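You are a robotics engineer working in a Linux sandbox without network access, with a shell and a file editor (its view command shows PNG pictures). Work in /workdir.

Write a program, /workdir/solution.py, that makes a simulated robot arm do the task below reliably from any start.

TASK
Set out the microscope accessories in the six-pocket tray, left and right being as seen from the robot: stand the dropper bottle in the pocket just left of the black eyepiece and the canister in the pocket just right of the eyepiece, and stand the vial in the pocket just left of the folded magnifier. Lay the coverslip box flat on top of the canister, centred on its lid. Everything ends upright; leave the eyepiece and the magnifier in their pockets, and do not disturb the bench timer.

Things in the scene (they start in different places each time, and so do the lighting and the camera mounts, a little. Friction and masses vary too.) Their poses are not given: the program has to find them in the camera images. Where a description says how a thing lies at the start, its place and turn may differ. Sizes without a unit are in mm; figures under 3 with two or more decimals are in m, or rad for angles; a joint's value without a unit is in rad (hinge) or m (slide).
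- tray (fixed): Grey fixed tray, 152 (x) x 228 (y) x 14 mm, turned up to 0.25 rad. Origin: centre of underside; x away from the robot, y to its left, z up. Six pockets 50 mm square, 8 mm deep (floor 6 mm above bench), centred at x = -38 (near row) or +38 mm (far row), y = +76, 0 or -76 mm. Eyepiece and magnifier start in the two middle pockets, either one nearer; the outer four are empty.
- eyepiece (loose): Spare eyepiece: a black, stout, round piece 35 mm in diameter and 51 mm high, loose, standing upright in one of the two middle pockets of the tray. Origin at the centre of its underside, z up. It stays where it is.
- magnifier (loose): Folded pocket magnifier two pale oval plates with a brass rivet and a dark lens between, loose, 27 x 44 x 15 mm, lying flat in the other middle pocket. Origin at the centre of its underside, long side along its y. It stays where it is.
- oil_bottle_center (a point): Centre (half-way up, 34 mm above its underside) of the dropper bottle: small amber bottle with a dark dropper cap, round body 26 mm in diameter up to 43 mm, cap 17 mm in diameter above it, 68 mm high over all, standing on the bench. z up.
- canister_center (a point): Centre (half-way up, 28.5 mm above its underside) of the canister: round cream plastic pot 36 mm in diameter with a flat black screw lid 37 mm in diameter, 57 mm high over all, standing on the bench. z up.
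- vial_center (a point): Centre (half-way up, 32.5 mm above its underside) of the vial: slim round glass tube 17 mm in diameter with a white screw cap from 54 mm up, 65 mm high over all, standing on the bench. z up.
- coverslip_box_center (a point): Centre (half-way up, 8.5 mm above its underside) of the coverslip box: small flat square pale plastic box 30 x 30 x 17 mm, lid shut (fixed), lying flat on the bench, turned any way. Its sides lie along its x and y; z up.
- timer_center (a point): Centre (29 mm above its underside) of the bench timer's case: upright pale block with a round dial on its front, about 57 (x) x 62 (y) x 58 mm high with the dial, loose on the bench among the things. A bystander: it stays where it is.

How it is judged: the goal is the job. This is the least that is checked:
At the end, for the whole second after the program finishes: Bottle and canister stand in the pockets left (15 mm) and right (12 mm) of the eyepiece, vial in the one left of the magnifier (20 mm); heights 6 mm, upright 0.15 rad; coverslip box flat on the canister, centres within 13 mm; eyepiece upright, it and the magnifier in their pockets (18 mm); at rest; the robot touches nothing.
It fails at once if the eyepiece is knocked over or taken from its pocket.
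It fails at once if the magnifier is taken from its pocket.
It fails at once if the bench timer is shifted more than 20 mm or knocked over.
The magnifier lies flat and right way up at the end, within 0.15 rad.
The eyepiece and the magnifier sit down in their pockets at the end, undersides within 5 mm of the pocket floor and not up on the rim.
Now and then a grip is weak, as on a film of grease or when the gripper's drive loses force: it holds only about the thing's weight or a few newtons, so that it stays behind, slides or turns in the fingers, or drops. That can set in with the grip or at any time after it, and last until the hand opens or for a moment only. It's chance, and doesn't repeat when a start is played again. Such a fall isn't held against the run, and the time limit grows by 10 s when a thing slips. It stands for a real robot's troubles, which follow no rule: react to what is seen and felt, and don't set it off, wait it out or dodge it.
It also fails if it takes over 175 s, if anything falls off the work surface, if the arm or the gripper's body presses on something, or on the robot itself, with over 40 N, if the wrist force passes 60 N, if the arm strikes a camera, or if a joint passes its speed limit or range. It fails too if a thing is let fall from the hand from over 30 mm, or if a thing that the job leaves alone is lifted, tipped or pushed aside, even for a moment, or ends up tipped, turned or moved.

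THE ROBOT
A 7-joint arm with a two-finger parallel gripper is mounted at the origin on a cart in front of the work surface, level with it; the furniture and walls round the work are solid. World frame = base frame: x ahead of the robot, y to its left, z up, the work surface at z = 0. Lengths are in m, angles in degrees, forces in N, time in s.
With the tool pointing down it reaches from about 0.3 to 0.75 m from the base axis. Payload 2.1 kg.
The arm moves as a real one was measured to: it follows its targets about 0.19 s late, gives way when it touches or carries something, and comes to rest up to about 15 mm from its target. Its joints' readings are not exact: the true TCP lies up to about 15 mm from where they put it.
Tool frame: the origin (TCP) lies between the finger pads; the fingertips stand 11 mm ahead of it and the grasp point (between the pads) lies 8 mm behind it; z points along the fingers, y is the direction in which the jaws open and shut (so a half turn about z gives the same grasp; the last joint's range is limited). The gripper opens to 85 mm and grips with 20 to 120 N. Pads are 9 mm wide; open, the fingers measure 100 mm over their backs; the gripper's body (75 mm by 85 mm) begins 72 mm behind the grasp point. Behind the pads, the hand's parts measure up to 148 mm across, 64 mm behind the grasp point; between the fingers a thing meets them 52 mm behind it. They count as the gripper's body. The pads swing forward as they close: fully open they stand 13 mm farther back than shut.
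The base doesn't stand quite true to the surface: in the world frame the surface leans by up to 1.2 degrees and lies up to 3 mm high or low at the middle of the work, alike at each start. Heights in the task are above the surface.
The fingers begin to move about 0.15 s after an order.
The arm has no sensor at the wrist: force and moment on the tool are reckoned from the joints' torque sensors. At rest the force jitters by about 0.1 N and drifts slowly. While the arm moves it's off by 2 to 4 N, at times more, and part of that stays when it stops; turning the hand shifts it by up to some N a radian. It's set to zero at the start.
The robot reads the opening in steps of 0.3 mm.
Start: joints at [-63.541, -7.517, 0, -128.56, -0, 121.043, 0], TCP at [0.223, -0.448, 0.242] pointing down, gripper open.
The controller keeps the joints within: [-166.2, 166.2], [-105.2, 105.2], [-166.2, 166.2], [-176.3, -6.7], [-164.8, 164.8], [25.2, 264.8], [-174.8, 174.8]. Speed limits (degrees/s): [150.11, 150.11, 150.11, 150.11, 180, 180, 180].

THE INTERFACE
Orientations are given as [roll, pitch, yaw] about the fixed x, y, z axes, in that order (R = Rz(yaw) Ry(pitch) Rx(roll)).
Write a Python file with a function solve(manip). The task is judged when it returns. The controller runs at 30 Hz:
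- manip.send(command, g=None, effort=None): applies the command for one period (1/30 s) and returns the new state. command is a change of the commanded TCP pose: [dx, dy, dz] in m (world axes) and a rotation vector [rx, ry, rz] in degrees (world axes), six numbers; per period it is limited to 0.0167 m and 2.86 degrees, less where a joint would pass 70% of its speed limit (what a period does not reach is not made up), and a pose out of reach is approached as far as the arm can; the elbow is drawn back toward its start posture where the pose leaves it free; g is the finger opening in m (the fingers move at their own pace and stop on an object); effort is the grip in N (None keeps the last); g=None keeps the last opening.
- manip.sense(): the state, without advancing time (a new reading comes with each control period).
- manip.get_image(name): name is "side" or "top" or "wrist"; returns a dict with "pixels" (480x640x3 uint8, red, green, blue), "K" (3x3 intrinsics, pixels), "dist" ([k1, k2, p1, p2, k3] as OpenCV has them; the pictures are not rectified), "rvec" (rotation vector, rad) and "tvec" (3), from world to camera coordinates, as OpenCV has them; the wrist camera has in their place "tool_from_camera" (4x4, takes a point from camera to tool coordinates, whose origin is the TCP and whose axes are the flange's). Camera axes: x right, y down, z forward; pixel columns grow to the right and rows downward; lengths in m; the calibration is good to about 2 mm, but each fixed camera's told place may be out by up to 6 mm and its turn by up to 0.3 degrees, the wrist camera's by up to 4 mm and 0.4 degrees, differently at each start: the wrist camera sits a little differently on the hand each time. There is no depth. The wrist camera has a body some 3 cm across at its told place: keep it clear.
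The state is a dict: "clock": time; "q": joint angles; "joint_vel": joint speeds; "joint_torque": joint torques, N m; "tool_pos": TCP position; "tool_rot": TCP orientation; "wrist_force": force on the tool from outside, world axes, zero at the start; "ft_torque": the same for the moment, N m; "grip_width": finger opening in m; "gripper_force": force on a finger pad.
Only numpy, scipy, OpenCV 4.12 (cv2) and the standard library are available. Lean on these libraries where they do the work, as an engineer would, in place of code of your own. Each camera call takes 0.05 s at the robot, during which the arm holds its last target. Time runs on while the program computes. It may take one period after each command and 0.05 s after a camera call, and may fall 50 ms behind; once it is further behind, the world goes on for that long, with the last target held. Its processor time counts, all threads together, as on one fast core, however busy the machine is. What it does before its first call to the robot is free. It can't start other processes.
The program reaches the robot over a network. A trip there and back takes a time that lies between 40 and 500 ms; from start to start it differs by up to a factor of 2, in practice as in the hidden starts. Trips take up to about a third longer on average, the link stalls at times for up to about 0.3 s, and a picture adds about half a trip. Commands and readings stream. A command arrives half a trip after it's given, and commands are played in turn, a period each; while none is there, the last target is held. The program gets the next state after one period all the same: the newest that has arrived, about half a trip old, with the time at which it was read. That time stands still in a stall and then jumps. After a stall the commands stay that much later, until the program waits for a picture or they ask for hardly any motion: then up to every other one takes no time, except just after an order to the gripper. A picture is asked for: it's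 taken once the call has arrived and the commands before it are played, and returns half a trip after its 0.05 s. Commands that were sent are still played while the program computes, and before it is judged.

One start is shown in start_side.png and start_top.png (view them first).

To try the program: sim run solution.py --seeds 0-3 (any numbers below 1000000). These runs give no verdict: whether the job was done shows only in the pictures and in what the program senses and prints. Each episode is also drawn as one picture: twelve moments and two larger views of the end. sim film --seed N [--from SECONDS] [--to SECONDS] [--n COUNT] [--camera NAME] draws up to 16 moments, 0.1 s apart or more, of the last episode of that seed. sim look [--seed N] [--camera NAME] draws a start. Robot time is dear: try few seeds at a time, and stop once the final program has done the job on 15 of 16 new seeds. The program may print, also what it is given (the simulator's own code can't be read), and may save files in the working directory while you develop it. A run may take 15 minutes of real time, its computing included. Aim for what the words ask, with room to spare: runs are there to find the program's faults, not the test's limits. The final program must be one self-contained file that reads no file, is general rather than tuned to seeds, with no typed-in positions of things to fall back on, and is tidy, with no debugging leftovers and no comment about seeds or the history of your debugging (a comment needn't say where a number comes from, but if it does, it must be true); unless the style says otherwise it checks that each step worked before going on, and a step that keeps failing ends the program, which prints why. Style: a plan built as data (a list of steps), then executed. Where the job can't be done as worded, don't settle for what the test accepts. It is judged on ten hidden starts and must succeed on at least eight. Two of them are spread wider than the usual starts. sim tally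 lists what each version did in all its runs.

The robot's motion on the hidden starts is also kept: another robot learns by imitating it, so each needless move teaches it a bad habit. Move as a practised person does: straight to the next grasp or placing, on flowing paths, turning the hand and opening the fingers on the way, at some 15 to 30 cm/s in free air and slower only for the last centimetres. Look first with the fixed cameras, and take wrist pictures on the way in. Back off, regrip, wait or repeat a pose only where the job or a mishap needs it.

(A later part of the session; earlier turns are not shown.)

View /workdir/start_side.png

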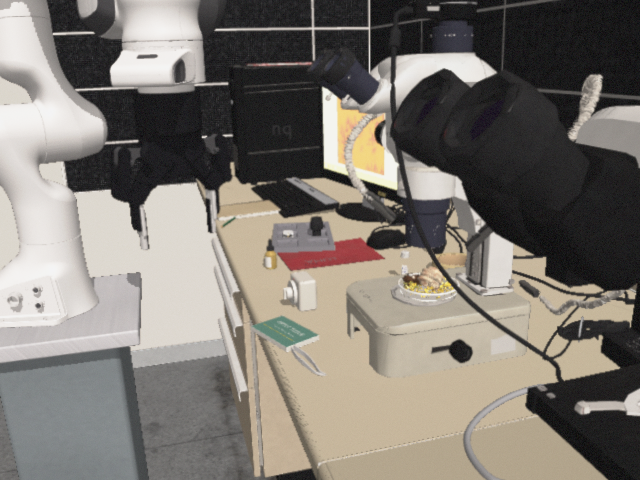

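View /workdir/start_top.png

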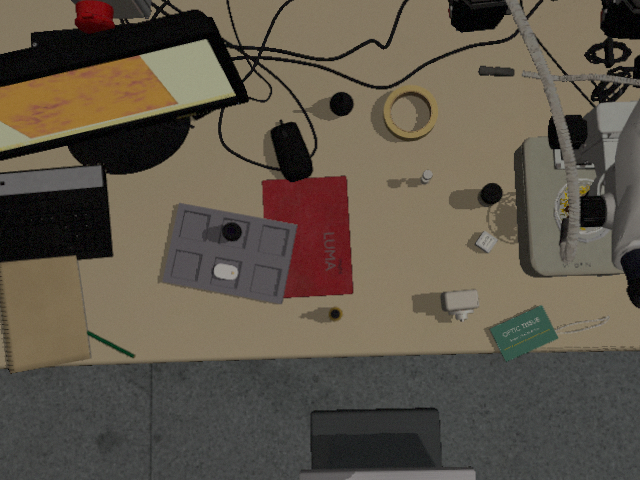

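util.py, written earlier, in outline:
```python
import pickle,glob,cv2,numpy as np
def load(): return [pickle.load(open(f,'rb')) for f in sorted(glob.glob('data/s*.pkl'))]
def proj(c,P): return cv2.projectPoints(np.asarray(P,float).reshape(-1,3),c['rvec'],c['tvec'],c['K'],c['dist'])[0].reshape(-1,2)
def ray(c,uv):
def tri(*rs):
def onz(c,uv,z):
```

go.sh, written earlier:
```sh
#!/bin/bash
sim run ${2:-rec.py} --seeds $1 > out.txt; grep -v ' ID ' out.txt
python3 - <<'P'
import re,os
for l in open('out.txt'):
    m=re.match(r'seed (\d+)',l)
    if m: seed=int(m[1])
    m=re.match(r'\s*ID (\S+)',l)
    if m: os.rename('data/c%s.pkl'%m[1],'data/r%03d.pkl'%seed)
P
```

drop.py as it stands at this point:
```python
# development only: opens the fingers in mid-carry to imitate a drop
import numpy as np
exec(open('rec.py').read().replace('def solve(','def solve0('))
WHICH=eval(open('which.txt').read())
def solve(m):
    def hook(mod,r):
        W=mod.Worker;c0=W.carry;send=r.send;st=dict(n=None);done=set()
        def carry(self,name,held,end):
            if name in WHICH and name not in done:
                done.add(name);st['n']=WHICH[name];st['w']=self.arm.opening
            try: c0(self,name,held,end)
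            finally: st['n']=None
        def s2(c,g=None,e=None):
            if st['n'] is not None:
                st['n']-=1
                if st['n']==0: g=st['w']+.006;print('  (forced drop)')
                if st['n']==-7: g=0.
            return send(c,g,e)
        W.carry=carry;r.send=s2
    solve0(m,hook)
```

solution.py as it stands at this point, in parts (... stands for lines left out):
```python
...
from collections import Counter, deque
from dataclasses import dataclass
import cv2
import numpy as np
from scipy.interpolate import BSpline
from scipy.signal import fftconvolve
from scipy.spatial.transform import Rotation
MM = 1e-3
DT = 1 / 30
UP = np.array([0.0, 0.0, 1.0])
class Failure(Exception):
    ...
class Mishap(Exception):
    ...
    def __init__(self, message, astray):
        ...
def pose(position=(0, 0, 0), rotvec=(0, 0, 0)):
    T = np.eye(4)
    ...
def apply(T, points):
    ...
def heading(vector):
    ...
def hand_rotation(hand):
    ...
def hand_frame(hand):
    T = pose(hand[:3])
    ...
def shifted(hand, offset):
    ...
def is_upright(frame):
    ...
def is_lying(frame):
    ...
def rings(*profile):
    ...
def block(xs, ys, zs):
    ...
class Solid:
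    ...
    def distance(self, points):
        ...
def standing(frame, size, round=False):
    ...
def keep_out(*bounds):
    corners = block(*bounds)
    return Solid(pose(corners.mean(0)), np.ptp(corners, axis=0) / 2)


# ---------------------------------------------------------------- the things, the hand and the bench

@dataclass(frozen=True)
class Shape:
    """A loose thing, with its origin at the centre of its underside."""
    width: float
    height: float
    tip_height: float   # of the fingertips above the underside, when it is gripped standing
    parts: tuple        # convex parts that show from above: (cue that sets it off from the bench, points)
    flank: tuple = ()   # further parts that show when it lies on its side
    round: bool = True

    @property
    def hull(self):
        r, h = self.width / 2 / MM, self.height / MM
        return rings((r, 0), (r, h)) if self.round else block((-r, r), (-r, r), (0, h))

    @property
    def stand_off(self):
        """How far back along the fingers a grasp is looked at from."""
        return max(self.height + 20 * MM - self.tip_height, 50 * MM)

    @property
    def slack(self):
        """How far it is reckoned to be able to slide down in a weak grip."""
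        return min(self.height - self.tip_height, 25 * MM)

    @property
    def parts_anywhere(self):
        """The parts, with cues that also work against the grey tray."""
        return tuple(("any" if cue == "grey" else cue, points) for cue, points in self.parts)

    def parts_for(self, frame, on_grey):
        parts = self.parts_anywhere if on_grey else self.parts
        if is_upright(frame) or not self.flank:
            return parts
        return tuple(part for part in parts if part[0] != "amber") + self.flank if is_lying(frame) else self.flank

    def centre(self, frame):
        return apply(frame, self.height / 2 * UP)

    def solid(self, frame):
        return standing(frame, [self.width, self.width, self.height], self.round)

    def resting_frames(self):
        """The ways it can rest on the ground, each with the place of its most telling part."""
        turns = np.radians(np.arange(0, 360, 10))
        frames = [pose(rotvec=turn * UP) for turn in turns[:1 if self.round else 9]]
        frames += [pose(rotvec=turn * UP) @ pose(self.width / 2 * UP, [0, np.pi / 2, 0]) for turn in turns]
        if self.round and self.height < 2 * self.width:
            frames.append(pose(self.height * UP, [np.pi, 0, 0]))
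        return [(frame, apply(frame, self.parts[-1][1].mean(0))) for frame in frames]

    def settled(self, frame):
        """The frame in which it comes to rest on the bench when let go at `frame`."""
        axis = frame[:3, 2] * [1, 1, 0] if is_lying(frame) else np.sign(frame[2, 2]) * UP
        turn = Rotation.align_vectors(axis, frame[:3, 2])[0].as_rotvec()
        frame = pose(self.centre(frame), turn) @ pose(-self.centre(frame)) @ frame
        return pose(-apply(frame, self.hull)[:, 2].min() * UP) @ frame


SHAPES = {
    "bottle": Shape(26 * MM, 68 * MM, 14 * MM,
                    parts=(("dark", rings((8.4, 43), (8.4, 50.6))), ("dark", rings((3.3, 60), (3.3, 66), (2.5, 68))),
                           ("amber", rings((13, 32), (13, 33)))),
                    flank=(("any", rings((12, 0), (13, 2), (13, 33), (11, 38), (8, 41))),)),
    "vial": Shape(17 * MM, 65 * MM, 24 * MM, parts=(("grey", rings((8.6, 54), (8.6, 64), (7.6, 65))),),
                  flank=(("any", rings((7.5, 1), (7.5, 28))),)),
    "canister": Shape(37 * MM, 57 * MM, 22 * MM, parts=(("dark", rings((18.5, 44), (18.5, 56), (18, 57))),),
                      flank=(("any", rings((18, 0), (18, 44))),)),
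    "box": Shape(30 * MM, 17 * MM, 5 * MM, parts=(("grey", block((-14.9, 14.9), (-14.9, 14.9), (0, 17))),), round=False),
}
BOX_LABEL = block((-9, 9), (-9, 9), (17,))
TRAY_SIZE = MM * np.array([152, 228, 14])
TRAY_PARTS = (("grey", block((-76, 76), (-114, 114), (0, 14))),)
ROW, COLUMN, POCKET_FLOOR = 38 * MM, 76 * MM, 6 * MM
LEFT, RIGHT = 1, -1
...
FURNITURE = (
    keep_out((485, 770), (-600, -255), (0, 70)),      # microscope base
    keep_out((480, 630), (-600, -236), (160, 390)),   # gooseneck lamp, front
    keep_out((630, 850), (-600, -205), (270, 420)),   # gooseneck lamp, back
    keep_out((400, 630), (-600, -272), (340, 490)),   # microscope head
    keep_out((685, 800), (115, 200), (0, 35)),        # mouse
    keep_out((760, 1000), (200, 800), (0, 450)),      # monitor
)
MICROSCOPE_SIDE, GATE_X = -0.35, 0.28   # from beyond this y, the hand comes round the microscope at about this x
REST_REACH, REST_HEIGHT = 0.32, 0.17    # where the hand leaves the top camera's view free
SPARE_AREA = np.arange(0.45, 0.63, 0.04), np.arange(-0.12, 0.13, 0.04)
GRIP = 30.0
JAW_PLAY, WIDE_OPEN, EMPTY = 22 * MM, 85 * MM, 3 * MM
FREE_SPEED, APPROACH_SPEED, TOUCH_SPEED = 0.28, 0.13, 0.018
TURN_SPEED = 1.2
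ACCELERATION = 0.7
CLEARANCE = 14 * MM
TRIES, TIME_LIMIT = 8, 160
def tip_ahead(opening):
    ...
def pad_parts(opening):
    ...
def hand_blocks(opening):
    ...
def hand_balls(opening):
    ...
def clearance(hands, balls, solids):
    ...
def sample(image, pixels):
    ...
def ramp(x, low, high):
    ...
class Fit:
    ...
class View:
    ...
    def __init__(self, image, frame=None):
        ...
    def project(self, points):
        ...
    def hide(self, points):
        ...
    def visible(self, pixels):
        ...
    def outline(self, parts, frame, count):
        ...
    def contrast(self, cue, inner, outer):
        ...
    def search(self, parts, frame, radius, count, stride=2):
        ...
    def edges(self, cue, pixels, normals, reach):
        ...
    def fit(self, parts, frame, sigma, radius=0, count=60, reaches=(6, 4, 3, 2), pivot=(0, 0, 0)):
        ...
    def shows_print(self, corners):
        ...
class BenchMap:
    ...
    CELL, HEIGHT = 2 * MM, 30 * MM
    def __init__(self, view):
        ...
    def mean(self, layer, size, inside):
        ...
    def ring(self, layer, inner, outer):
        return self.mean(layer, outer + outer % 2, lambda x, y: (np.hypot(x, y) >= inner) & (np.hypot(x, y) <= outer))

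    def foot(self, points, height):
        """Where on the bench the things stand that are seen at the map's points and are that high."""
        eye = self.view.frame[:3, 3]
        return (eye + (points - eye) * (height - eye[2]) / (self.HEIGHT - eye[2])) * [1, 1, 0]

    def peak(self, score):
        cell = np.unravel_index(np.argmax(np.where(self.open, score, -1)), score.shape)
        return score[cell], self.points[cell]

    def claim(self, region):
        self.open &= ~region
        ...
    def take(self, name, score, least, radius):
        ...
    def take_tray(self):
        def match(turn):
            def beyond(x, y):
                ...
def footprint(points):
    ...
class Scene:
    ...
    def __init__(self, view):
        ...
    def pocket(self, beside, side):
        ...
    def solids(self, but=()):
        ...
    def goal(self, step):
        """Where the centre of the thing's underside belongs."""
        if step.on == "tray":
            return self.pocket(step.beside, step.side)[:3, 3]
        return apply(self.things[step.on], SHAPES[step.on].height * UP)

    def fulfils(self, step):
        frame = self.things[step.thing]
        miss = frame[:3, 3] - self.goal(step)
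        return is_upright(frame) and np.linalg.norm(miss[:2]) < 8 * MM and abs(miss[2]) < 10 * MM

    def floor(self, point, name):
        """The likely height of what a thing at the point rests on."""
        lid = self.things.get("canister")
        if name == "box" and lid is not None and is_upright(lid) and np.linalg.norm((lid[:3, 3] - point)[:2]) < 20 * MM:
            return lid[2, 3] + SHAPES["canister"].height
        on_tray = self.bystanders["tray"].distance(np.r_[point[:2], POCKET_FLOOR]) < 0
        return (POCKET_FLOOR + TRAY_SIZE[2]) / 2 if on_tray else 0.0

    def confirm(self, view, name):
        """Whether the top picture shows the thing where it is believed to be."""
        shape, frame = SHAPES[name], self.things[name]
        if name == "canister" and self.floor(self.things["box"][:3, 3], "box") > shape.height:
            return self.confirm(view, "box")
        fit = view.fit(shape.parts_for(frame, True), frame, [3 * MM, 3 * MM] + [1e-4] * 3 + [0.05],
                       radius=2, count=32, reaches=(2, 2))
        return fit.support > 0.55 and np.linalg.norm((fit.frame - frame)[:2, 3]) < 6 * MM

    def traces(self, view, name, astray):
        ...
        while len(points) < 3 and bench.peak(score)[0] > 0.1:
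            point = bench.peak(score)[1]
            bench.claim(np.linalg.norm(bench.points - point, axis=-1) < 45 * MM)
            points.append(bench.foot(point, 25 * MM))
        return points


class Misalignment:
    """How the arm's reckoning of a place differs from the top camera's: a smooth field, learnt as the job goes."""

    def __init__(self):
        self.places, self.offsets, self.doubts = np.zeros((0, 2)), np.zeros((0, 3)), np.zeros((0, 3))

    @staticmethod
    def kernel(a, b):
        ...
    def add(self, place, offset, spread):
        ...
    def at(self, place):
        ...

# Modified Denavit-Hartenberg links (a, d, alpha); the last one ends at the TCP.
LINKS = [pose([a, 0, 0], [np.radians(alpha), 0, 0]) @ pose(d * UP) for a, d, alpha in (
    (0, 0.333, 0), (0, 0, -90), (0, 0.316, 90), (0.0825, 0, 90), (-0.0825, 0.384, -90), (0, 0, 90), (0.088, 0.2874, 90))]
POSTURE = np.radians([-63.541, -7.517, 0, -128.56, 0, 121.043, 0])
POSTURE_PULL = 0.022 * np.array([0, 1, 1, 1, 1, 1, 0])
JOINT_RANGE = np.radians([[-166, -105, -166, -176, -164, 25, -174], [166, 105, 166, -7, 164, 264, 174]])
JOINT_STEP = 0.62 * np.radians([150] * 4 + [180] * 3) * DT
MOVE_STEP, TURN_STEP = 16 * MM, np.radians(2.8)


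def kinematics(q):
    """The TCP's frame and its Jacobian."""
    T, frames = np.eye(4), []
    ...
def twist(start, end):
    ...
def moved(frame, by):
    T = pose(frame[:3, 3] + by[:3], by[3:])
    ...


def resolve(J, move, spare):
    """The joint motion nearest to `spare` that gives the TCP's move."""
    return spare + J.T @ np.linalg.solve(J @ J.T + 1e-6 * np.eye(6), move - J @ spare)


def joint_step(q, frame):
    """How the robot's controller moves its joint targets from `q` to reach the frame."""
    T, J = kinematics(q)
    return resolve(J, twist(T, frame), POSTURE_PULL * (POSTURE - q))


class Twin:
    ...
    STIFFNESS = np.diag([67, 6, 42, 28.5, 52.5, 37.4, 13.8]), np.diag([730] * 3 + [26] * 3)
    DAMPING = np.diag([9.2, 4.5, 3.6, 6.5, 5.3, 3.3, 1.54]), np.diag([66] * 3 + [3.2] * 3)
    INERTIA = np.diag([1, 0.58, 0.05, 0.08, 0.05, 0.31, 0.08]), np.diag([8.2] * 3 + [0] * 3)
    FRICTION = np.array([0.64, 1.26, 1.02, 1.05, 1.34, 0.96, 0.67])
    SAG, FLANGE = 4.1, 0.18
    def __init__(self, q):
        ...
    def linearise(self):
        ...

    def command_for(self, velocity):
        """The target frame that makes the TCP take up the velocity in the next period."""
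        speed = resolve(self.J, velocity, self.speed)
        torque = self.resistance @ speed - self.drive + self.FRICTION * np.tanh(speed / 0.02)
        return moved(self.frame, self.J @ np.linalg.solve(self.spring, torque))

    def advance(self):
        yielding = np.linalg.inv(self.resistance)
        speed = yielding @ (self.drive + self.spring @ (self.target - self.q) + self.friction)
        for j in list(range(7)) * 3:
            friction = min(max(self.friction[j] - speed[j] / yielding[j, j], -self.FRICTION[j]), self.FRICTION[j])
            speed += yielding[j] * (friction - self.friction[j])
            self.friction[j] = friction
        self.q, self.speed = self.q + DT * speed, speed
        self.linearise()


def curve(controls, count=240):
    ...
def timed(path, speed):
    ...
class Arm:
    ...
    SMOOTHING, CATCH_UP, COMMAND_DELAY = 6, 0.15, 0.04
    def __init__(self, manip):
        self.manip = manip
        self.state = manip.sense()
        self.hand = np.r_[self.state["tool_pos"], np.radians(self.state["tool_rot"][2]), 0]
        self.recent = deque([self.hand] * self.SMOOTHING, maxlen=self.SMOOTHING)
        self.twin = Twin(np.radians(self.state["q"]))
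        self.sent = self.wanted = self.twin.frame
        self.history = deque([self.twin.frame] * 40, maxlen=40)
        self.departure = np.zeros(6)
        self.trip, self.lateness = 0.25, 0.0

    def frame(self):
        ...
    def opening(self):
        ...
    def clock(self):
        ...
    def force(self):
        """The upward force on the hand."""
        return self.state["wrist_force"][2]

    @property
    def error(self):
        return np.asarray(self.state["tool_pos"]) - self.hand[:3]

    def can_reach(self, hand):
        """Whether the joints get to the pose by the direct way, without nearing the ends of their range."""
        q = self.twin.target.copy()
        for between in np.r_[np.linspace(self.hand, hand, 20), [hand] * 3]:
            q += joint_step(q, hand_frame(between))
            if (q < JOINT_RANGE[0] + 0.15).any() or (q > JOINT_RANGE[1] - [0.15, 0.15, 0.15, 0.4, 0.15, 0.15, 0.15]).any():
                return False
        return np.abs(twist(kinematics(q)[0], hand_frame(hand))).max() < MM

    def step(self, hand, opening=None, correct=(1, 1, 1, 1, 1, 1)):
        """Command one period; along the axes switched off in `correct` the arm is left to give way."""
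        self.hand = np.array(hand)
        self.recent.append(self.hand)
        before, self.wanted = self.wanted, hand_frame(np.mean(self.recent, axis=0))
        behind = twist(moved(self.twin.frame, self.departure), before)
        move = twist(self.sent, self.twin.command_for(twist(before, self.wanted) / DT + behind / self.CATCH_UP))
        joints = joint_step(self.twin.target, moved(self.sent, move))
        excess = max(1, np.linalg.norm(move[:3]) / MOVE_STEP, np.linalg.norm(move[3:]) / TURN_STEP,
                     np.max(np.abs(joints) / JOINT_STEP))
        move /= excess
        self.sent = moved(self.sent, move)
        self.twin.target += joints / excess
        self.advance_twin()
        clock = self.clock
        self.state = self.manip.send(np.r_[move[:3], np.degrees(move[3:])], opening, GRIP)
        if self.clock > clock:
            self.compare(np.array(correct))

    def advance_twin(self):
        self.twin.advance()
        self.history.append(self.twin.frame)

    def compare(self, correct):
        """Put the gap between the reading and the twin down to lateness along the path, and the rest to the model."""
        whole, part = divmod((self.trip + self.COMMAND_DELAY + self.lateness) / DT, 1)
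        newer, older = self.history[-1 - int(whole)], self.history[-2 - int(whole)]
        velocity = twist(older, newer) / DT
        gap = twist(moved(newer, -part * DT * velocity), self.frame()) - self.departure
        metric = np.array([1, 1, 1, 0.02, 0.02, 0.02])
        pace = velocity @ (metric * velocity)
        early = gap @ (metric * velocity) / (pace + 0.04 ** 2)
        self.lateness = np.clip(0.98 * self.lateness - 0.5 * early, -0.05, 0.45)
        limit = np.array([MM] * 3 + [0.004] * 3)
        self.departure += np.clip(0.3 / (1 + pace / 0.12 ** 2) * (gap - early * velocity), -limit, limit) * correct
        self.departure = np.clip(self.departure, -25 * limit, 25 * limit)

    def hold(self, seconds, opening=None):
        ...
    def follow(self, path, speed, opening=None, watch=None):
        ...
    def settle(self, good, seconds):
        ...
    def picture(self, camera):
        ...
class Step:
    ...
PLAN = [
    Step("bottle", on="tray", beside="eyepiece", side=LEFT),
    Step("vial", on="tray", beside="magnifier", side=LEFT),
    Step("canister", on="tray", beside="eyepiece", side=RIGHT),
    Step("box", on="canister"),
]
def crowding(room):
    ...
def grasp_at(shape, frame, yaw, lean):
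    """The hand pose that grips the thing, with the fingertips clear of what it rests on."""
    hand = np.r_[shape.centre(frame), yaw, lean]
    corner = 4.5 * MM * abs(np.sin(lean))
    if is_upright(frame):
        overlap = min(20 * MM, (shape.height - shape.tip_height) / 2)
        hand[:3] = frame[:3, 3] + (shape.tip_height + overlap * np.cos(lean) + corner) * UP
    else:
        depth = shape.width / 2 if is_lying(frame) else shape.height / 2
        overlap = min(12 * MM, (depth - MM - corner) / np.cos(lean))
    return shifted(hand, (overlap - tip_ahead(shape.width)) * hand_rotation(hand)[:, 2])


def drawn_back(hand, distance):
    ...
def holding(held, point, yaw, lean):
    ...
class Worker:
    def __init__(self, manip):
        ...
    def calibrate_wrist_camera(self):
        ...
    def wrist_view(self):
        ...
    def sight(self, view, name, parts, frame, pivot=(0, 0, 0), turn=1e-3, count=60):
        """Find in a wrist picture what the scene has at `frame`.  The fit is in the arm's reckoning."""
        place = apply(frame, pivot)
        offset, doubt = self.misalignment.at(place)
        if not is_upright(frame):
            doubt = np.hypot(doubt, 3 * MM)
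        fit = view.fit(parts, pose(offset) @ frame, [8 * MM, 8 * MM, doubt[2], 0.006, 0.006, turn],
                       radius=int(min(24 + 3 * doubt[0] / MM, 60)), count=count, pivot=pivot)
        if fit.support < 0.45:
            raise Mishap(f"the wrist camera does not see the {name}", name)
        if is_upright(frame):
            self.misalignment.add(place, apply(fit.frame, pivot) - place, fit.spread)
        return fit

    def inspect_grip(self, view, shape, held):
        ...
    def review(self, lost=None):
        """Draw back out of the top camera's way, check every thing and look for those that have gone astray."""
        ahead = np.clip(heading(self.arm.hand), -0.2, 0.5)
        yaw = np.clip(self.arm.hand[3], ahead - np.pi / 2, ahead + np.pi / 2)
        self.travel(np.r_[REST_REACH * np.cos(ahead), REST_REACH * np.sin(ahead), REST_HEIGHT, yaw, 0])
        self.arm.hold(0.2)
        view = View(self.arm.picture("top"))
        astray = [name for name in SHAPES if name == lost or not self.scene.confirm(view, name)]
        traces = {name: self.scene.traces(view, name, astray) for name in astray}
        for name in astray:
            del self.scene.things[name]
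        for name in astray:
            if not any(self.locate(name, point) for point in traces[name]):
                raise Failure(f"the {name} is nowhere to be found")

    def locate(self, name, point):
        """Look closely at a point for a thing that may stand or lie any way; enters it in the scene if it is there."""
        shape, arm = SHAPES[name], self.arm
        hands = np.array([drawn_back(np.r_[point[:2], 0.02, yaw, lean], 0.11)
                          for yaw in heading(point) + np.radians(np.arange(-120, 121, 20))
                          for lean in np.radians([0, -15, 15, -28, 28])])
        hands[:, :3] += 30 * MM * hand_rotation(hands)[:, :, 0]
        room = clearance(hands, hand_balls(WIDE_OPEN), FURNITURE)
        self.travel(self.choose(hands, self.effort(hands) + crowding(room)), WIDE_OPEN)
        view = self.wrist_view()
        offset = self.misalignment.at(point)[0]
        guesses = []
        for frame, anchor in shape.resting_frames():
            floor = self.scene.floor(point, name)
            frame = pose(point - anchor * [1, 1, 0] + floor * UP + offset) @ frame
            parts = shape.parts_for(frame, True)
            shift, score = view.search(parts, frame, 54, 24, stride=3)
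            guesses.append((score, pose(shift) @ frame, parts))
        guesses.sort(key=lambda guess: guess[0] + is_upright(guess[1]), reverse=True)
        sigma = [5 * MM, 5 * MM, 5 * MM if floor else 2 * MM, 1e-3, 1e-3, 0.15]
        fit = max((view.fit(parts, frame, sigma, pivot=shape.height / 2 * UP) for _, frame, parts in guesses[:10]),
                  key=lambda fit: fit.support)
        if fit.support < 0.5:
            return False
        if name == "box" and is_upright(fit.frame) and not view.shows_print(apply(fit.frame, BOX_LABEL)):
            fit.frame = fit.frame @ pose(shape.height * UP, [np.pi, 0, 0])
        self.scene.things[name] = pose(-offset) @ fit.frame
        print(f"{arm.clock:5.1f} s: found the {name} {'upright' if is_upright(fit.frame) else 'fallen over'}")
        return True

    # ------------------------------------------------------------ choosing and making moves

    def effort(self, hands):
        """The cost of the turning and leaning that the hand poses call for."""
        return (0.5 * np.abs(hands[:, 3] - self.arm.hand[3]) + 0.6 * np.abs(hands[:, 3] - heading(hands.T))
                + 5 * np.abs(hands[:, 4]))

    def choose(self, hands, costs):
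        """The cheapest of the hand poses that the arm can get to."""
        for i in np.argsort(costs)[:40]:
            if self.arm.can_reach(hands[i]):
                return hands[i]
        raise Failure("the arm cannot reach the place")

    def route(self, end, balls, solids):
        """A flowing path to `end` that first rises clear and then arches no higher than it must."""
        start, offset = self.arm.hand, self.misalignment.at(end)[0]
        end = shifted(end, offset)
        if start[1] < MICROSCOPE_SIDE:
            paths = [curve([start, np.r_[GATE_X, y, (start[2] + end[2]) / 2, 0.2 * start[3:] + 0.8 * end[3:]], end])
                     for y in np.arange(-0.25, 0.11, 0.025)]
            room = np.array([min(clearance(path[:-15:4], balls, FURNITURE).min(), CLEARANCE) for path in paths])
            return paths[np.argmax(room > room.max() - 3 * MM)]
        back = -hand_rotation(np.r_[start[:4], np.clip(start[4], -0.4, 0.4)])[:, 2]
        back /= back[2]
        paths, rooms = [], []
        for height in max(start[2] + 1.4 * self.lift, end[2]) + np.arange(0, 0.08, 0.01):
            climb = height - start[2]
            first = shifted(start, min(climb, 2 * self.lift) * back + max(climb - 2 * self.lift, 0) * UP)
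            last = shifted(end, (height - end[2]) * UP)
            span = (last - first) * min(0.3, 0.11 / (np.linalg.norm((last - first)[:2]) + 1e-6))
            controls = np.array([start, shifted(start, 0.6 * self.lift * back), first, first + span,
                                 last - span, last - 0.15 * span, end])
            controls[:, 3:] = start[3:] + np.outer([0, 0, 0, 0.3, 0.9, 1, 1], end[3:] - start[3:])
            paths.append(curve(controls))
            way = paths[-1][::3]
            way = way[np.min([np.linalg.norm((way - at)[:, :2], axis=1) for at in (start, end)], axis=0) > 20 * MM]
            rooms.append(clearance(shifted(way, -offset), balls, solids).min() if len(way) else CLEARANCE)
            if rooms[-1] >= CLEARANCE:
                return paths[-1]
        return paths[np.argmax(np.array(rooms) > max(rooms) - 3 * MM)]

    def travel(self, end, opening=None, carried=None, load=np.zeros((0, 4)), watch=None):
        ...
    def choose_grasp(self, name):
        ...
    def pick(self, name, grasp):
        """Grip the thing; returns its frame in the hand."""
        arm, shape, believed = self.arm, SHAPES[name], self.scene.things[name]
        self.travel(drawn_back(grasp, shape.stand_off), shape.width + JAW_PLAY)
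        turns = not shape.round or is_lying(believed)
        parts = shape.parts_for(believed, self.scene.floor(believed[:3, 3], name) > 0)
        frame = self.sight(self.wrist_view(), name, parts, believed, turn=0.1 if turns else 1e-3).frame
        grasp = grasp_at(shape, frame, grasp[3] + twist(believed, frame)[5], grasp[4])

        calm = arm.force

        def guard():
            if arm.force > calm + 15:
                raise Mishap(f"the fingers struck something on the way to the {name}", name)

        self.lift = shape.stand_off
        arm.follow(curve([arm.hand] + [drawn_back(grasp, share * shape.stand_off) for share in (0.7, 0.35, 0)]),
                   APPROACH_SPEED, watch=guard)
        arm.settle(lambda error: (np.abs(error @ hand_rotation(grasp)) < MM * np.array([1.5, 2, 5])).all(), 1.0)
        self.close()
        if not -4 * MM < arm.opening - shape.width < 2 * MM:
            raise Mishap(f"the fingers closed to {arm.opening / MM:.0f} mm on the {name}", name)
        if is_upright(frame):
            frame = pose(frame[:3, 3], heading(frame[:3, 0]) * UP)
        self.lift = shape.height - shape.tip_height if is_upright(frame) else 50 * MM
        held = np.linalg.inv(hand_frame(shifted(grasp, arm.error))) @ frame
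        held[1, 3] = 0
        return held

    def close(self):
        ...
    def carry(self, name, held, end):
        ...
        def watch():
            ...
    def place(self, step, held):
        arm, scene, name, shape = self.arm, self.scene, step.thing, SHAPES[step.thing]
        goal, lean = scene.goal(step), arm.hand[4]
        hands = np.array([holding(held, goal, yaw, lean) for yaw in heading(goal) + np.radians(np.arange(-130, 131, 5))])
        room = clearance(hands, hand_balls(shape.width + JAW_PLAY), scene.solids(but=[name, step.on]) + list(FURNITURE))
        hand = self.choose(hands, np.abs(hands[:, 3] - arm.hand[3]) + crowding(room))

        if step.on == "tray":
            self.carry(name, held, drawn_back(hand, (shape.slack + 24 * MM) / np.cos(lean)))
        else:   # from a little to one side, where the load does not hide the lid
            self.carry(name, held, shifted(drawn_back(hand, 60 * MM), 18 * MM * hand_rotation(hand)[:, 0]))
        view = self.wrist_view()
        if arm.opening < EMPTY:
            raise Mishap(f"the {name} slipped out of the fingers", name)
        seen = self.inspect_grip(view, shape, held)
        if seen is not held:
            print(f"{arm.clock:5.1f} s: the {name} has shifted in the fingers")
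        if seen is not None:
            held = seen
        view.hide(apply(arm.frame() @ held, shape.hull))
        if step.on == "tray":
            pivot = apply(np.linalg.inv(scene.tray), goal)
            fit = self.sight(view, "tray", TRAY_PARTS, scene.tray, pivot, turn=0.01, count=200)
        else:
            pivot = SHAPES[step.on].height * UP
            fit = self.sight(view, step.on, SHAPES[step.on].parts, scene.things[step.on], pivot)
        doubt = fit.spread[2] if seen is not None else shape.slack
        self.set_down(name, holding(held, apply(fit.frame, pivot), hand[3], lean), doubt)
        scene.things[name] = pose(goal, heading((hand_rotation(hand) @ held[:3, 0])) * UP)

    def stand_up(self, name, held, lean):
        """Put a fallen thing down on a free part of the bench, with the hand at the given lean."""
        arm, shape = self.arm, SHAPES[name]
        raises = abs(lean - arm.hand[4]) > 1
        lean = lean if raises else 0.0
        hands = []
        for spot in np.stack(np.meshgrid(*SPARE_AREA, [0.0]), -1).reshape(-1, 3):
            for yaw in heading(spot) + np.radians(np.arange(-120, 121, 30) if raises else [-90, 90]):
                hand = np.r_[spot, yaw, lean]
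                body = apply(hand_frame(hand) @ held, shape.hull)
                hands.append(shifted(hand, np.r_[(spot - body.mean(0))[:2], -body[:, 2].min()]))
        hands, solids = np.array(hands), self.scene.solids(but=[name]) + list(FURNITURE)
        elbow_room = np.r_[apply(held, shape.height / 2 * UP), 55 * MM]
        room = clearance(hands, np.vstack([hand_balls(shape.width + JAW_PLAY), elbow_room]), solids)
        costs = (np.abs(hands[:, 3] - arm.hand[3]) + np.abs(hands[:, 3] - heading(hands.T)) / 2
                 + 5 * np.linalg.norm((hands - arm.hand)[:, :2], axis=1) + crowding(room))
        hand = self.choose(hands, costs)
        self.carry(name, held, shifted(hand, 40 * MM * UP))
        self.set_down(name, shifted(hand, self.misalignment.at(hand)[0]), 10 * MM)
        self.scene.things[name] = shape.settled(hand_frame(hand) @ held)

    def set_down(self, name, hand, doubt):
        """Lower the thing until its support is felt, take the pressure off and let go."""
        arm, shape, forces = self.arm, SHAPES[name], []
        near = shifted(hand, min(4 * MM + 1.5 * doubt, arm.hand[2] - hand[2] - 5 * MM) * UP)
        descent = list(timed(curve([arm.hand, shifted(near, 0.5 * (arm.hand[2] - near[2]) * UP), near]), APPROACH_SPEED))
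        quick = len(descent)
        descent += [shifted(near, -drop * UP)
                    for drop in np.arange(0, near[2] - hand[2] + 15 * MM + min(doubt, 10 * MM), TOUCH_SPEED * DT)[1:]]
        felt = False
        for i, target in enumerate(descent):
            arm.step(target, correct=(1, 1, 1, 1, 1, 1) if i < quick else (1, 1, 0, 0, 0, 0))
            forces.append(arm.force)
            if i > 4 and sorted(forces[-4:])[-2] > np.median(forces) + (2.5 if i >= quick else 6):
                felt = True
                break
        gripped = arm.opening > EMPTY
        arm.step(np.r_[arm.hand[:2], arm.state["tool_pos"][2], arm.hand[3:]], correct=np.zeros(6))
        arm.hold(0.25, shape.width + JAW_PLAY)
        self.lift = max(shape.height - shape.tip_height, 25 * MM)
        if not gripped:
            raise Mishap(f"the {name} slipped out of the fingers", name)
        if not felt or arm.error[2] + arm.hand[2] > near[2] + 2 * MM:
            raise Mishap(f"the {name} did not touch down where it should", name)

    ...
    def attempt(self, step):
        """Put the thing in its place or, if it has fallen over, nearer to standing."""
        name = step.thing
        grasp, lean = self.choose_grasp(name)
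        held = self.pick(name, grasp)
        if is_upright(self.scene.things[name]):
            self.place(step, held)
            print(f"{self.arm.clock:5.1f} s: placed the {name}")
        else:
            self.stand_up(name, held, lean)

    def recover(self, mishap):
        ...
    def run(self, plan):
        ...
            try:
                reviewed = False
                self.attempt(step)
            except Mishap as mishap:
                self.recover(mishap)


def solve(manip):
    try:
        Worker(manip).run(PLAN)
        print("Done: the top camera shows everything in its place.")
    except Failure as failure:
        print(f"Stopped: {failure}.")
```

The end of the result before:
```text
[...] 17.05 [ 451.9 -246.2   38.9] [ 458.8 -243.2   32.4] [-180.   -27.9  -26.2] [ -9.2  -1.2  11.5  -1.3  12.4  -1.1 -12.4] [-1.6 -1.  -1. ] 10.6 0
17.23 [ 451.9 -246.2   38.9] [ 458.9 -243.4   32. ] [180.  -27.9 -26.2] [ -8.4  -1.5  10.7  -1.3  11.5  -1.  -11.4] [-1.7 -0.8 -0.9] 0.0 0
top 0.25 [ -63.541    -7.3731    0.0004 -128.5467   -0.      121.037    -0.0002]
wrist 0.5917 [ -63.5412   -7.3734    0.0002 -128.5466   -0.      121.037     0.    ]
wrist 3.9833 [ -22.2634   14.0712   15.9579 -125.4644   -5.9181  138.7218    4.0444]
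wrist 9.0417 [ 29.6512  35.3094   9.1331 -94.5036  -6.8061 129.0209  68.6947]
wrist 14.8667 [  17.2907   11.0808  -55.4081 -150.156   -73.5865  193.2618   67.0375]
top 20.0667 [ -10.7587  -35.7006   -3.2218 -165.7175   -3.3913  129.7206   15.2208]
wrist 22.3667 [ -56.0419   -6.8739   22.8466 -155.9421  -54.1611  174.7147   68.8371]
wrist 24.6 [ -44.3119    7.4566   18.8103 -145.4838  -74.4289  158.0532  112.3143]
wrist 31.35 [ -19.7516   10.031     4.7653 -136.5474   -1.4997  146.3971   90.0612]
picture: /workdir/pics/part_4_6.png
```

```bash
cd /workdir; python3 - <<'E'
from util import *
import solution as S
def sm(q): return np.linalg.svd(S.kinematics(q)[1]*np.r_[1,1,1,.25,.25,.25][:,None],compute_uv=False)[-1]
d=pickle.load(open('data/r006.pkl','rb'))
print([(round(l[2]['clock'],1),round(sm(np.radians(l[2]['q'])),3)) for l in d['log'][340:720:12]])
for i in range(1,6):
    d=pickle.load(open('data/r%03d.pkl'%i,'rb'));Q=np.array([l[2]['q'] for l in d['log']]);print(i,min(sm(np.radians(q)) for q in Q[::5]),Q.max(0).round(),Q.min(0).round())
for x,y in ((.47,-.23),(.53,0),(.68,-.1)):
  for lean in (28,45,55):
    row=[]
    for dirn in range(0,360,30):
        yaw=(dirn+90)%180-90;l=lean if abs((dirn+90)%360-90)<90 or dirn==270 else -lean
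        h0=np.array([.55,.1,.1,np.radians(yaw),0]);h=np.array([x,y,.04,np.radians(yaw),np.radians(l)]);q=np.radians([10,15,0,-120,0,135,10-yaw]);m=1
        for b in np.r_[[h0]*5,np.linspace(h0,h,70),[h]*30]: q=q+S.joint_step(q,S.hand_frame(b));m=min(m,sm(q))
        row.append('%d:%.3f/%d'%(dirn,m,np.degrees(q[5])))
    print(x,y,lean,*row)
E
```

```text
[(13.0, np.float64(0.07)), (13.4, np.float64(0.052)), (13.8, np.float64(0.032)), (14.2, np.float64(0.012)), (15.0, np.float64(0.009)), (15.4, np.float64(0.013)), (15.8, np.float64(0.035)), (16.2, np.float64(0.035)), (16.6, np.float64(0.035)), (17.0, np.float64(0.037)), (17.4, np.float64(0.038)), (17.8, np.float64(0.038)), (18.2, np.float64(0.038)), (18.6, np.float64(0.006)), (19.0, np.float64(0.068)), (19.4, np.float64(0.119)), (20.4, np.float64(0.132)), (20.8, np.float64(0.132)), (21.2, np.float64(0.099)), (21.6, np.float64(0.05)), (22.8, np.float64(0.025)), (23.1, np.float64(0.026)), (23.5, np.float64(0.047)), (23.9, np.float64(0.055)), (24.7, np.float64(0.056)), (25.1, np.float64(0.056)), (25.5, np.float64(0.055)), (25.9, np.float64(0.054)), (26.3, np.float64(0.053)), (26.7, np.float64(0.053)), (27.1, np.float64(0.059)), (27.5, np.float64(0.086))]
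1 0.07049084843686541 [  30.   30.   19. -110.    7.  158.   54.] [ -64.  -27.  -11. -156.   -7.  121.  -56.]
2 0.06655107104114745 [ 44.  40.  19. -96.   8. 157. 141.] [ -64.  -28.  -20. -156.  -37.  115.   -5.]
3 0.07287182262062554 [ 30.  38.  19. -96.   7. 155.  58.] [ -64.  -27.   -7. -155.   -9.  121.  -43.]
4 0.0929517851913875 [  28.   36.   23. -104.    8.  149.   94.] [ -64.  -23.  -12. -153.   -8.  121.  -54.]
5 0.011505831918903114 [ 39.  66.  22. -32.  15. 155.  31.] [ -64.  -32.   -9. -164.  -11.   99.  -60.]
0.47 -0.23 28 0:0.097/109 30:0.104/120 60:0.101/134 90:0.071/152 120:0.034/170 150:0.020/198 180:0.022/174 210:0.053/153 240:0.081/136 270:0.101/122 300:0.099/111 330:0.095/106
0.47 -0.23 45 0:0.076/85 30:0.094/101 60:0.107/121 90:0.088/139 120:0.055/151 150:0.019/158 180:0.015/212 210:0.046/138 240:0.078/122 270:0.100/104 300:0.081/88 330:0.069/79
0.47 -0.23 55 0:0.053/69 30:0.086/90 60:0.107/113 90:0.097/130 120:0.062/138 150:0.026/141 180:0.014/225 210:0.044/127 240:0.077/113 270:0.094/94 300:0.063/74 330:0.032/60
0.53 0 28 0:0.093/105 30:0.097/109 60:0.104/120 90:0.100/136 120:0.068/153 150:0.028/173 180:0.025/197 210:0.028/173 240:0.067/152 270:0.098/135 300:0.105/120 330:0.097/109
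0.53 0 45 0:0.065/78 30:0.076/85 60:0.095/102 90:0.105/122 120:0.078/140 150:0.039/152 180:0.021/231 210:0.029/152 240:0.068/138 270:0.099/121 300:0.096/102 330:0.076/85
0.53 0 55 0:0.016/55 30:0.053/70 60:0.088/92 90:0.106/114 120:0.081/131 150:0.042/138 180:0.020/250 210:0.029/138 240:0.068/129 270:0.099/113 300:0.088/92 330:0.053/70
0.68 -0.1 28 0:0.000/428 30:0.015/83 60:0.066/108 90:0.089/131 120:0.080/155 150:0.058/176 180:0.055/181 210:0.066/165 240:0.091/141 270:0.078/118 300:0.045/95 330:0.000/-2875
0.68 -0.1 45 0:0.001/-134 30:0.002/5760 60:0.032/88 90:0.087/123 120:0.071/153 150:0.043/201 180:0.040/210 210:0.044/178 240:0.084/135 270:0.066/105 300:0.002/304 330:0.001/-1393
0.68 -0.1 55 0:0.000/-2192 30:0.001/1895 60:0.003/-2517 90:0.084/117 120:0.075/146 150:0.034/211 180:0.036/227 210:0.029/157 240:0.081/129 270:0.054/96 300:0.004/1805 330:0.002/-1952
```

```bash
cd /workdir; cat > ed.py <<'E'
s=open('solution.py').read()
def rep(a,b):
    global s
    assert s.count(a)==1,(a,s.count(a));s=s.replace(a,b)
def between(a,b,new):
    global s
    i=s.index(a);j=s.index(b,i);s=s[:i]+new+s[j:]
def save(): open('solution.py','w').write(s)
E
python3 - <<'E'
from ed import *
between("    def can_reach(","    def step(self, hand",'''    def ease(self, hand):
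        """How far the arm stays from a singular posture on the direct way to the pose; 0 if it is out of range."""
        q, least = self.twin.target.copy(), np.inf
        for i, between in enumerate(np.r_[np.linspace(self.hand, hand, 20), [hand] * 6]):
            q += joint_step(q, hand_frame(between), periods=3)
            if (q < JOINT_RANGE[0] + JOINT_MARGIN).any() or (q > JOINT_RANGE[1] - JOINT_MARGIN).any():
                return 0.0
            if i % 3 == 1 and i > 3:
                J = kinematics(q)[1] * np.array([1, 1, 1, 0.25, 0.25, 0.25])[:, None]
                least = min(least, np.linalg.svd(J, compute_uv=False)[-1])
        return least

''')
rep("def joint_step(q, frame):","def joint_step(q, frame, periods=1):")
rep("POSTURE_PULL * (POSTURE - q))","periods * POSTURE_PULL * (POSTURE - q))")
rep("JOINT_STEP =","JOINT_MARGIN = 0.15\nJOINT_STEP =")
between("    def choose(self","    def route(",'''    def choose(self, hands, costs):
        """The cheapest of the hand poses that the arm gets to with ease."""
        tried = []
        for i in np.argsort(costs)[:40]:
            tried.append((self.arm.ease(hands[i]), i))
            if tried[-1][0] > 0.05:
                break
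        ease, i = max(tried)
        if ease < 0.025:
            raise Failure("the arm cannot reach the place")
        return hands[i]

''')
rep('''        return (0.5 * np.abs(hands[:, 3] - self.arm.hand[3]) + 0.6 * np.abs(hands[:, 3] - heading(hands.T))
                + 5 * np.abs(hands[:, 4]))''','''        askew = hands[:, 3] - heading(hands.T)
        return (0.5 * np.abs(hands[:, 3] - self.arm.hand[3]) + 0.6 * np.abs(askew)
                + np.abs(hands[:, 4]) * (4 + 2 * np.abs(np.cos(askew))))''')
rep('leaning that the hand poses call for."""','leaning that the hand poses call for; leaning sideways is easiest."""')
rep("deque([self.twin.frame] * 40, maxlen=40)","deque([(self.twin.frame, self.twin.q)] * 40, maxlen=40)")
rep("self.history.append(self.twin.frame)","self.history.append((self.twin.frame, self.twin.q))")
rep("newer, older = self.history[-1 - int(whole)], self.history[-2 - int(whole)]","(newer, q), (older, _) = self.history[-1 - int(whole)], self.history[-2 - int(whole)]\n        self.twin.swivel(0.05 * (np.radians(self.state[\"q\"]) - q))")
rep('''    def advance(self):''','''    def swivel(self, joints):
        """Move the elbow by as much of the joint motion as leaves the TCP where it is."""
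        joints = resolve(self.J, np.zeros(6), joints)
        self.q, self.target = self.q + joints, self.target + joints

    def advance(self):''')
rep('''parts=(("grey", rings((8.6, 54), (8.6, 64), (7.6, 65))),),
                  flank=(("any", rings((7.5, 1), (7.5, 28))),)),''','''
                  parts=(("grey", rings((8.6, 54), (8.6, 64), (7.6, 65))), ("grey", rings((7.3, 0.5), (7.3, 28.5))))),''')
rep("24 * MM, \n","24 * MM,\n")
between("    def confirm(","class Misalignment",'''    def stacked(self):
        return self.floor(self.things["box"][:3, 3], "box") > TRAY_SIZE[2]

    def check(self, view, lost):
        """Bring the things' places up to date from a top picture; returns where to look for those it does not show."""
        astray = [lost] if lost else []
        for name, frame in self.things.items():
            if name == lost or (name == "canister" and lost != "box" and self.stacked()):
                continue
            parts = SHAPES[name].parts_for(frame, True)
            fit = view.fit(parts[:1] if name == "vial" else parts, frame, [4 * MM, 4 * MM] + [1e-4] * 3 + [0.05],
                           radius=4, count=32, reaches=(2, 2))
            if fit.support > 0.5:
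                self.things[name] = fit.frame
            else:
                astray.append(name)
        bench, leads = BenchMap(view), {}
        for name, frame in self.things.items():
            traces = self.traces(bench, name, astray)
            if name in astray:
                leads[name] = [point for _, point in traces] + [SHAPES[name].centre(frame) * [1, 1, 0]]
            elif name == "vial" and "box" not in astray:   # lying in its pocket it can pass for standing
                beside = [point for score, point in traces if score > 0.3 and np.linalg.norm(point - frame[:3, 3]) < 0.06]
                leads.update({name: beside} if beside else {})
        return leads

    def traces(self, bench, name, astray):
        """Scores and places of the spots where a thing's colour shows and nothing else accounts for it."""
        first, feet = self.first_map, bench.foot(bench.points, 25 * MM)
        brighter = bench.light - first.light
        if name == "canister":
            new = brighter < -0.4
        else:
            new = (np.abs(brighter) > 0.15) | (np.abs(bench.blue - first.blue) > 0.07)
        for frame in self.first_places.values():
            new |= np.linalg.norm(feet - frame[:3, 3], axis=-1) < 30 * MM
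        for other, frame in self.things.items():
            if other not in astray:
                new &= ~bench.covered_by(apply(frame, SHAPES[other].hull), 5 * MM)
        on_tray = self.bystanders["tray"].distance(feet + POCKET_FLOOR * UP) < 4 * MM
        white = np.where(on_tray, ramp(brighter, 0.1, 0.3) * (first.light > -1), bench.pale)
        colour = {"bottle": bench.amber, "canister": ramp(-bench.light, 0.8, 1.4)}.get(name, white)
        score, traces = bench.ring(colour * new, 0, 10), []
        while len(traces) < 2 and bench.peak(score)[0] > 0.12:
            best, point = bench.peak(score)
            score[np.linalg.norm(bench.points - point, axis=-1) < 45 * MM] = 0
            traces.append((best, bench.foot(point, 25 * MM)))
        return traces


''')
rep('''    def peak(self''','''    def covered_by(self, points, margin):
        """The cells that the points' convex hull hides from the camera."""
        eye = self.view.frame[:3, 3]
        flat = eye + (points - eye) * (self.HEIGHT - eye[2]) / (points[:, 2:] - eye[2])
        hull = cv2.convexHull(np.round((flat - self.points[0, 0])[:, [1, 0]] / self.CELL).astype(np.int32))
        cells = cv2.fillConvexPoly(np.zeros(self.open.shape, np.uint8), hull, 1)
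        return cv2.polylines(cells, [hull], True, 1, round(2 * margin / self.CELL)) > 0

    def peak(self''')
between('        view = View(self.arm.picture("top"))','    def locate(','''        leads = self.scene.check(View(self.arm.picture("top")), lost)
        for name, points in leads.items():
            if not any(self.locate(name, point) for point in points):
                raise Failure(f"the {name} is nowhere to be found")

''')
rep('''        if is_upright(frame):
            self.misalignment.add(place, apply(fit.frame, pivot) - place, fit.spread)
''','''        found = apply(fit.frame, pivot) - place
        if is_upright(frame) and (np.abs(found - offset) < 3 * doubt).all():
            self.misalignment.add(place, found, fit.spread)
''')
rep('''        arm.settle(lambda error: (np.abs(error @ hand_rotation(grasp)) < MM * np.array([1.5, 2, 5])).all(), 1.0)
''','''        arm.settle(lambda error: (np.abs(error @ hand_rotation(grasp)) < MM * np.array([1.5, 2, 5])).all(), 1.0)
        if np.linalg.norm(arm.error) > 7 * MM:
            raise Mishap(f"the hand did not get to the {name}", None)
''')
rep('''mm on the {name}", name)''','''mm on the {name}",
                         name if arm.opening < EMPTY else None)''')
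between('''        if step.on == "tray":
            pivot''','        self.set_down(name, holding','''        try:
            if step.on == "tray":
                pivot = apply(np.linalg.inv(scene.tray), goal)
                fit = self.sight(view, "tray", TRAY_PARTS, scene.tray, pivot, turn=0.01, count=200)
            else:
                pivot = SHAPES[step.on].height * UP
                fit = self.sight(view, step.on, SHAPES[step.on].parts, scene.things[step.on], pivot)
        except Mishap:
            self.put_aside(name, held, lean)
            raise
        doubt = min(fit.spread[2], 4 * MM) if seen is not None else shape.slack
''')
rep('''does not see the {name}", name)''','''does not see the {name}", name if name in SHAPES else None)''')
between("    def stand_up(","    def set_down(",'''    def put_aside(self, name, held, lean):
        """Put the thing down on a free part of the bench, with the hand at the given lean.

        If it ends up lying, it is laid across the line to the robot, with room for the grasp that will raise it.
        """
        arm, shape = self.arm, SHAPES[name]
        hands, nexts = [], []
        lying = is_lying(hand_frame(np.r_[arm.hand[:4], lean]) @ held)
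        for spot in np.stack(np.meshgrid(*SPARE_AREA, [0.0]), -1).reshape(-1, 3):
            for yaw in heading(spot) + np.radians([-90, 90] if lying else [-120, -90, -60, -30, 0, 30, 60, 90, 120]):
                hand = np.r_[spot, yaw, lean]
                frame = hand_frame(hand) @ held
                body = apply(frame, shape.hull)
                hands.append(shifted(hand, np.r_[(spot - body.mean(0))[:2], -body[:, 2].min()]))
                nexts.append(np.r_[hands[-1][:4], 0.7 * np.sign(np.cos(yaw - heading(frame[:3, 2]))) if lying else 0])
        hands, solids = np.array(hands), self.scene.solids(but=[name]) + list(FURNITURE)
        balls = np.vstack([hand_balls(shape.width + JAW_PLAY), np.r_[shape.centre(held), 50 * MM]])
        room = np.minimum(clearance(hands, balls, solids), clearance(np.array(nexts), balls, solids))
        hand = self.choose(hands, self.effort(hands) + 5 * np.linalg.norm((hands - arm.hand)[:, :2], axis=1) + crowding(room))
        self.carry(name, held, shifted(hand, 45 * MM * UP))
        self.set_down(name, shifted(hand, self.misalignment.at(hand)[0]), 8 * MM)
        self.scene.things[name] = shape.settled(hand_frame(hand) @ held)

''')
rep("self.stand_up(name, held, lean)","self.put_aside(name, held, lean)\n            print(f\"{self.arm.clock:5.1f} s: put the fallen {name} down in the open\")")
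rep("arm.error[2] + arm.hand[2] > near[2]","arm.state[\"tool_pos\"][2] > near[2]")
save()
E
cat > bias.py <<'E'
exec(open('rec.py').read().replace('def solve(','def solve0('))
def solve(m):
    def hook(mod,r):
        W=mod.Worker;s0=W.sight;h0=mod.Arm.hold;st={}
        def sight(self,view,name,parts,frame,pivot=(0,0,0),**k):
            o=s0(self,view,name,parts,frame,pivot,**k);st.update(w=self,name=name,parts=parts,f=o.frame,pivot=pivot,q=self.arm.state['q']);return o
        W.sight=sight
        def look():
            w=st['w'];v=w.wrist_view()
            if st['name']=='canister' and w.arm.opening<.035: return
            o=v.fit(st['parts'],st['f'],[.005,.005,.001 if st['name']=='tray' else .004,.002,.002,.003],count=200 if st['name']=='tray' else 60,pivot=st['pivot'],radius=10)
            print('   AGAIN',st['name'],np.round((mod.apply(o.frame,st['pivot'])-mod.apply(st['f'],st['pivot']))*1e3,1),round(o.support,2),'err',np.round(w.arm.error*1e3,1),'dq',np.round(w.arm.state['q']-st['q'],1))
        c0=W.close
        def close(self): look();c0(self)
        W.close=close
        def hold(self,t,o=None):
            if t==.25: look()
            h0(self,t,o)
        mod.Arm.hold=hold
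    solve0(m,hook)
E
./go.sh 6-7 bias.py
```

```text
seed 6: ran (54.47 s, 1.73 s of it while the program computed)
  peaks (forces smoothed over 0.04 s; joint_speed as a share of its limit): {'wrist_N': 6.78, 'joint_speed': 0.5}
  printed:
         sight bottle [0. 0. 0.] [ 3.6 -5.8 -2.7] [0.4 0.3 1.2] 0.96 [-6.  0.] dep [ 0.9 -2.3  1.6]
       AGAIN bottle [-1.3  2.4  1.5] 0.88 err [-0.8 -0.1 -0.5] dq [ 6.3  9.2 -7.3  0.4 -0.6  9.1 -0. ]
         sight tray [ 2.8 -4.5 -2.1] [11.  -2.5 -1.3] [0.9 0.3 7.2] 1.0 [-27.   0.] dep [ 1.  -2.1  1. ]
       AGAIN tray [-2.3 -0.6 -0. ] 1.0 err [-0.7 -0.8  1.7] dq [ 3.4  4.8 -4.3  1.8  2.6  3.4 -2. ]
     12.5 s: placed the bottle
         sight vial [ 1.5 -6.7 -2.9] [ 3.  -3.6 -3.6] [0.1 0.6 0.6] 0.95 [-86. -28.] dep [ 1.3 -1.2  2.8]
       AGAIN vial [-0.8  1.5  0.1] 0.93 err [ 0.1 -1.   0.5] dq [-6.3  9.4  1.8  3.2 -6.2  7.6  4.9]
         sight tray [10.1 -3.4 -1.3] [10.7 -2.6  8.5] [0.1 0.2 0.3] 1.0 [-61. -28.] dep [ 0.3 -1.1  0. ]
       AGAIN tray [-2.7  1.1 -0.1] 0.88 err [-1.2 -0.4  0.6] dq [ 2.2  1.8 -7.2 -3.5  5.3  5.9 -1.7]
     25.4 s: placed the vial
         sight canister [ 3.7 -5.2 -1.5] [ 2.9 -7.4 -0.1] [0.4 0.3 0.6] 0.98 [-8.  0.] dep [2.3 0.1 3.1]
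       AGAIN canister [-0.5  1.5 -0.3] 0.97 err [-1.  -0.2 -0.1] dq [-0.6  5.   0.4 -0.1  0.   5.2 -0. ]
         sight tray [ 8.8 -2.9  4.6] [ 8.8 -2.9  4.3] [0.1 0.3 1. ] 1.0 [-23.   0.] dep [1.1 0.5 0.6]
       AGAIN tray [-1.8  1.3 -0. ] 1.0 err [-0.5 -0.1  1.1] dq [ 1.6  5.3 -1.5 -0.3 -0.1  5.6  0.1]
     36.2 s: placed the canister
         sight box [ 2.8 -6.2 -1.7] [ 2.8 -6.7 -2. ] [0.2 0.1 0.8] 1.0 [34.  7.] dep [ 1.5 -1.3  2.1]
       AGAIN box [-0.4  1.2  0. ] 0.98 err [-0.7  1.1  0.8] dq [-0.1  4.4 -0.4 -0.9 -0.1  5.2  0.2]
         sight canister [ 8.8 -2.9  4.5] [11.1 -6.6  2. ] [0.1 0.1 0.9] 1.0 [32.  7.] dep [ 1.8 -0.2  1.4]
     47.2 s: placed the box
     52.7 s: found the vial upright
    Done: the top camera shows everything in its place.
seed 7: ran (45.36 s, 1.0 s of it while the program computed)
  peaks (forces smoothed over 0.04 s; joint_speed as a share of its limit): {'wrist_N': 5.25, 'joint_speed': 0.45}
  printed:
         sight bottle [0. 0. 0.] [  3.  -10.9  -1.3] [0.4 0.3 1.1] 0.96 [-7.  0.] dep [ 1.1 -1.9  2.4]
       AGAIN bottle [-1.5  1.9  1.3] 0.86 err [-0.5  0.1 -0.9] dq [ 3.7  6.9 -5.8  0.9  3.   6.5 -2.3]
         sight tray [ 2.3 -8.4 -1. ] [ 8.  -6.1  2.2] [0.1 0.2 0.4] 0.98 [16.  0.] dep [ 1.3 -1.7  1.8]
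       AGAIN tray [-2.7 -0.9 -3.5] 1.0 err [-3.9 -2.3  3.9] dq [ 2.9  4.2 -3.5  1.2  2.3  3.  -1.2]
     12.4 s: placed the bottle
         sight vial [ 3.8 -8.8 -0.4] [ 4.2 -6.7 -5.8] [0.5 0.2 1.8] 0.78 [-5.  0.] dep [ 2.  -3.3  3.4]
       AGAIN vial [-0.2  1.7  0.7] 0.66 err [ 0.2  0.1 -1.8] dq [-2.9 10.5  3.1 -0.1  3.2 10.5 -2.3]
         sight tray [ 7.9 -5.2  1. ] [ 8.6 -5.3  1.1] [0.3 0.3 2.2] 1.0 [-5.  0.] dep [ 1.4 -0.5  1.4]
       AGAIN tray [-2.7 -0.  -0. ] 1.0 err [-1.2 -0.6  2. ] dq [ 2.6  4.8 -2.8 -0.3  1.   5.2 -0.6]
     22.6 s: placed the vial
         sight canister [ 4.4 -8.1 -2.3] [  5.3 -10.1  -0.2] [0.4 0.3 0.6] 1.0 [-0.  0.] dep [ 2.2 -1.7  2.5]
       AGAIN canister [-1.   1.2  0. ] 1.0 err [-1.1  0.  -1.4] dq [-1.4  6.2  1.2  0.   0.3  6.1 -0.4]
         sight tray [ 6.4 -7.5  0.4] [ 6.4 -7.   1.4] [0.2 0.1 0.8] 1.0 [10.  0.] dep [ 1.1 -0.1  1.3]
       AGAIN tray [-1.7  0.6 -0. ] 0.8 err [-1.1  0.1  1.3] dq [ 0.5  4.6 -0.4 -0.2 -0.1  4.7  0.2]
     31.1 s: placed the canister
         sight box [ 3.4 -8.5 -4.3] [ 0.8 -6.5 -3.5] [0.2 0.3 0.8] 1.0 [75.  0.] dep [ 1.7 -1.8  3. ]
       AGAIN box [-0.1  1.   0.1] 1.0 err [-1.1  0.1 -1.5] dq [-0.9  7.1  1.  -0.4  1.   7.6 -0.9]
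         sight canister [ 6.4 -7.4  0.6] [ 7.2 -9.1  1.4] [0.1 0.2 0.8] 1.0 [75.  0.] dep [ 1.6 -0.4  1.1]
     41.1 s: placed the box
    Done: the top camera shows everything in its place.
seed 6 drawn, picture: /workdir/pics/film_30_6.png
seed 7 drawn, picture: /workdir/pics/film_30_7.png
2 run
```

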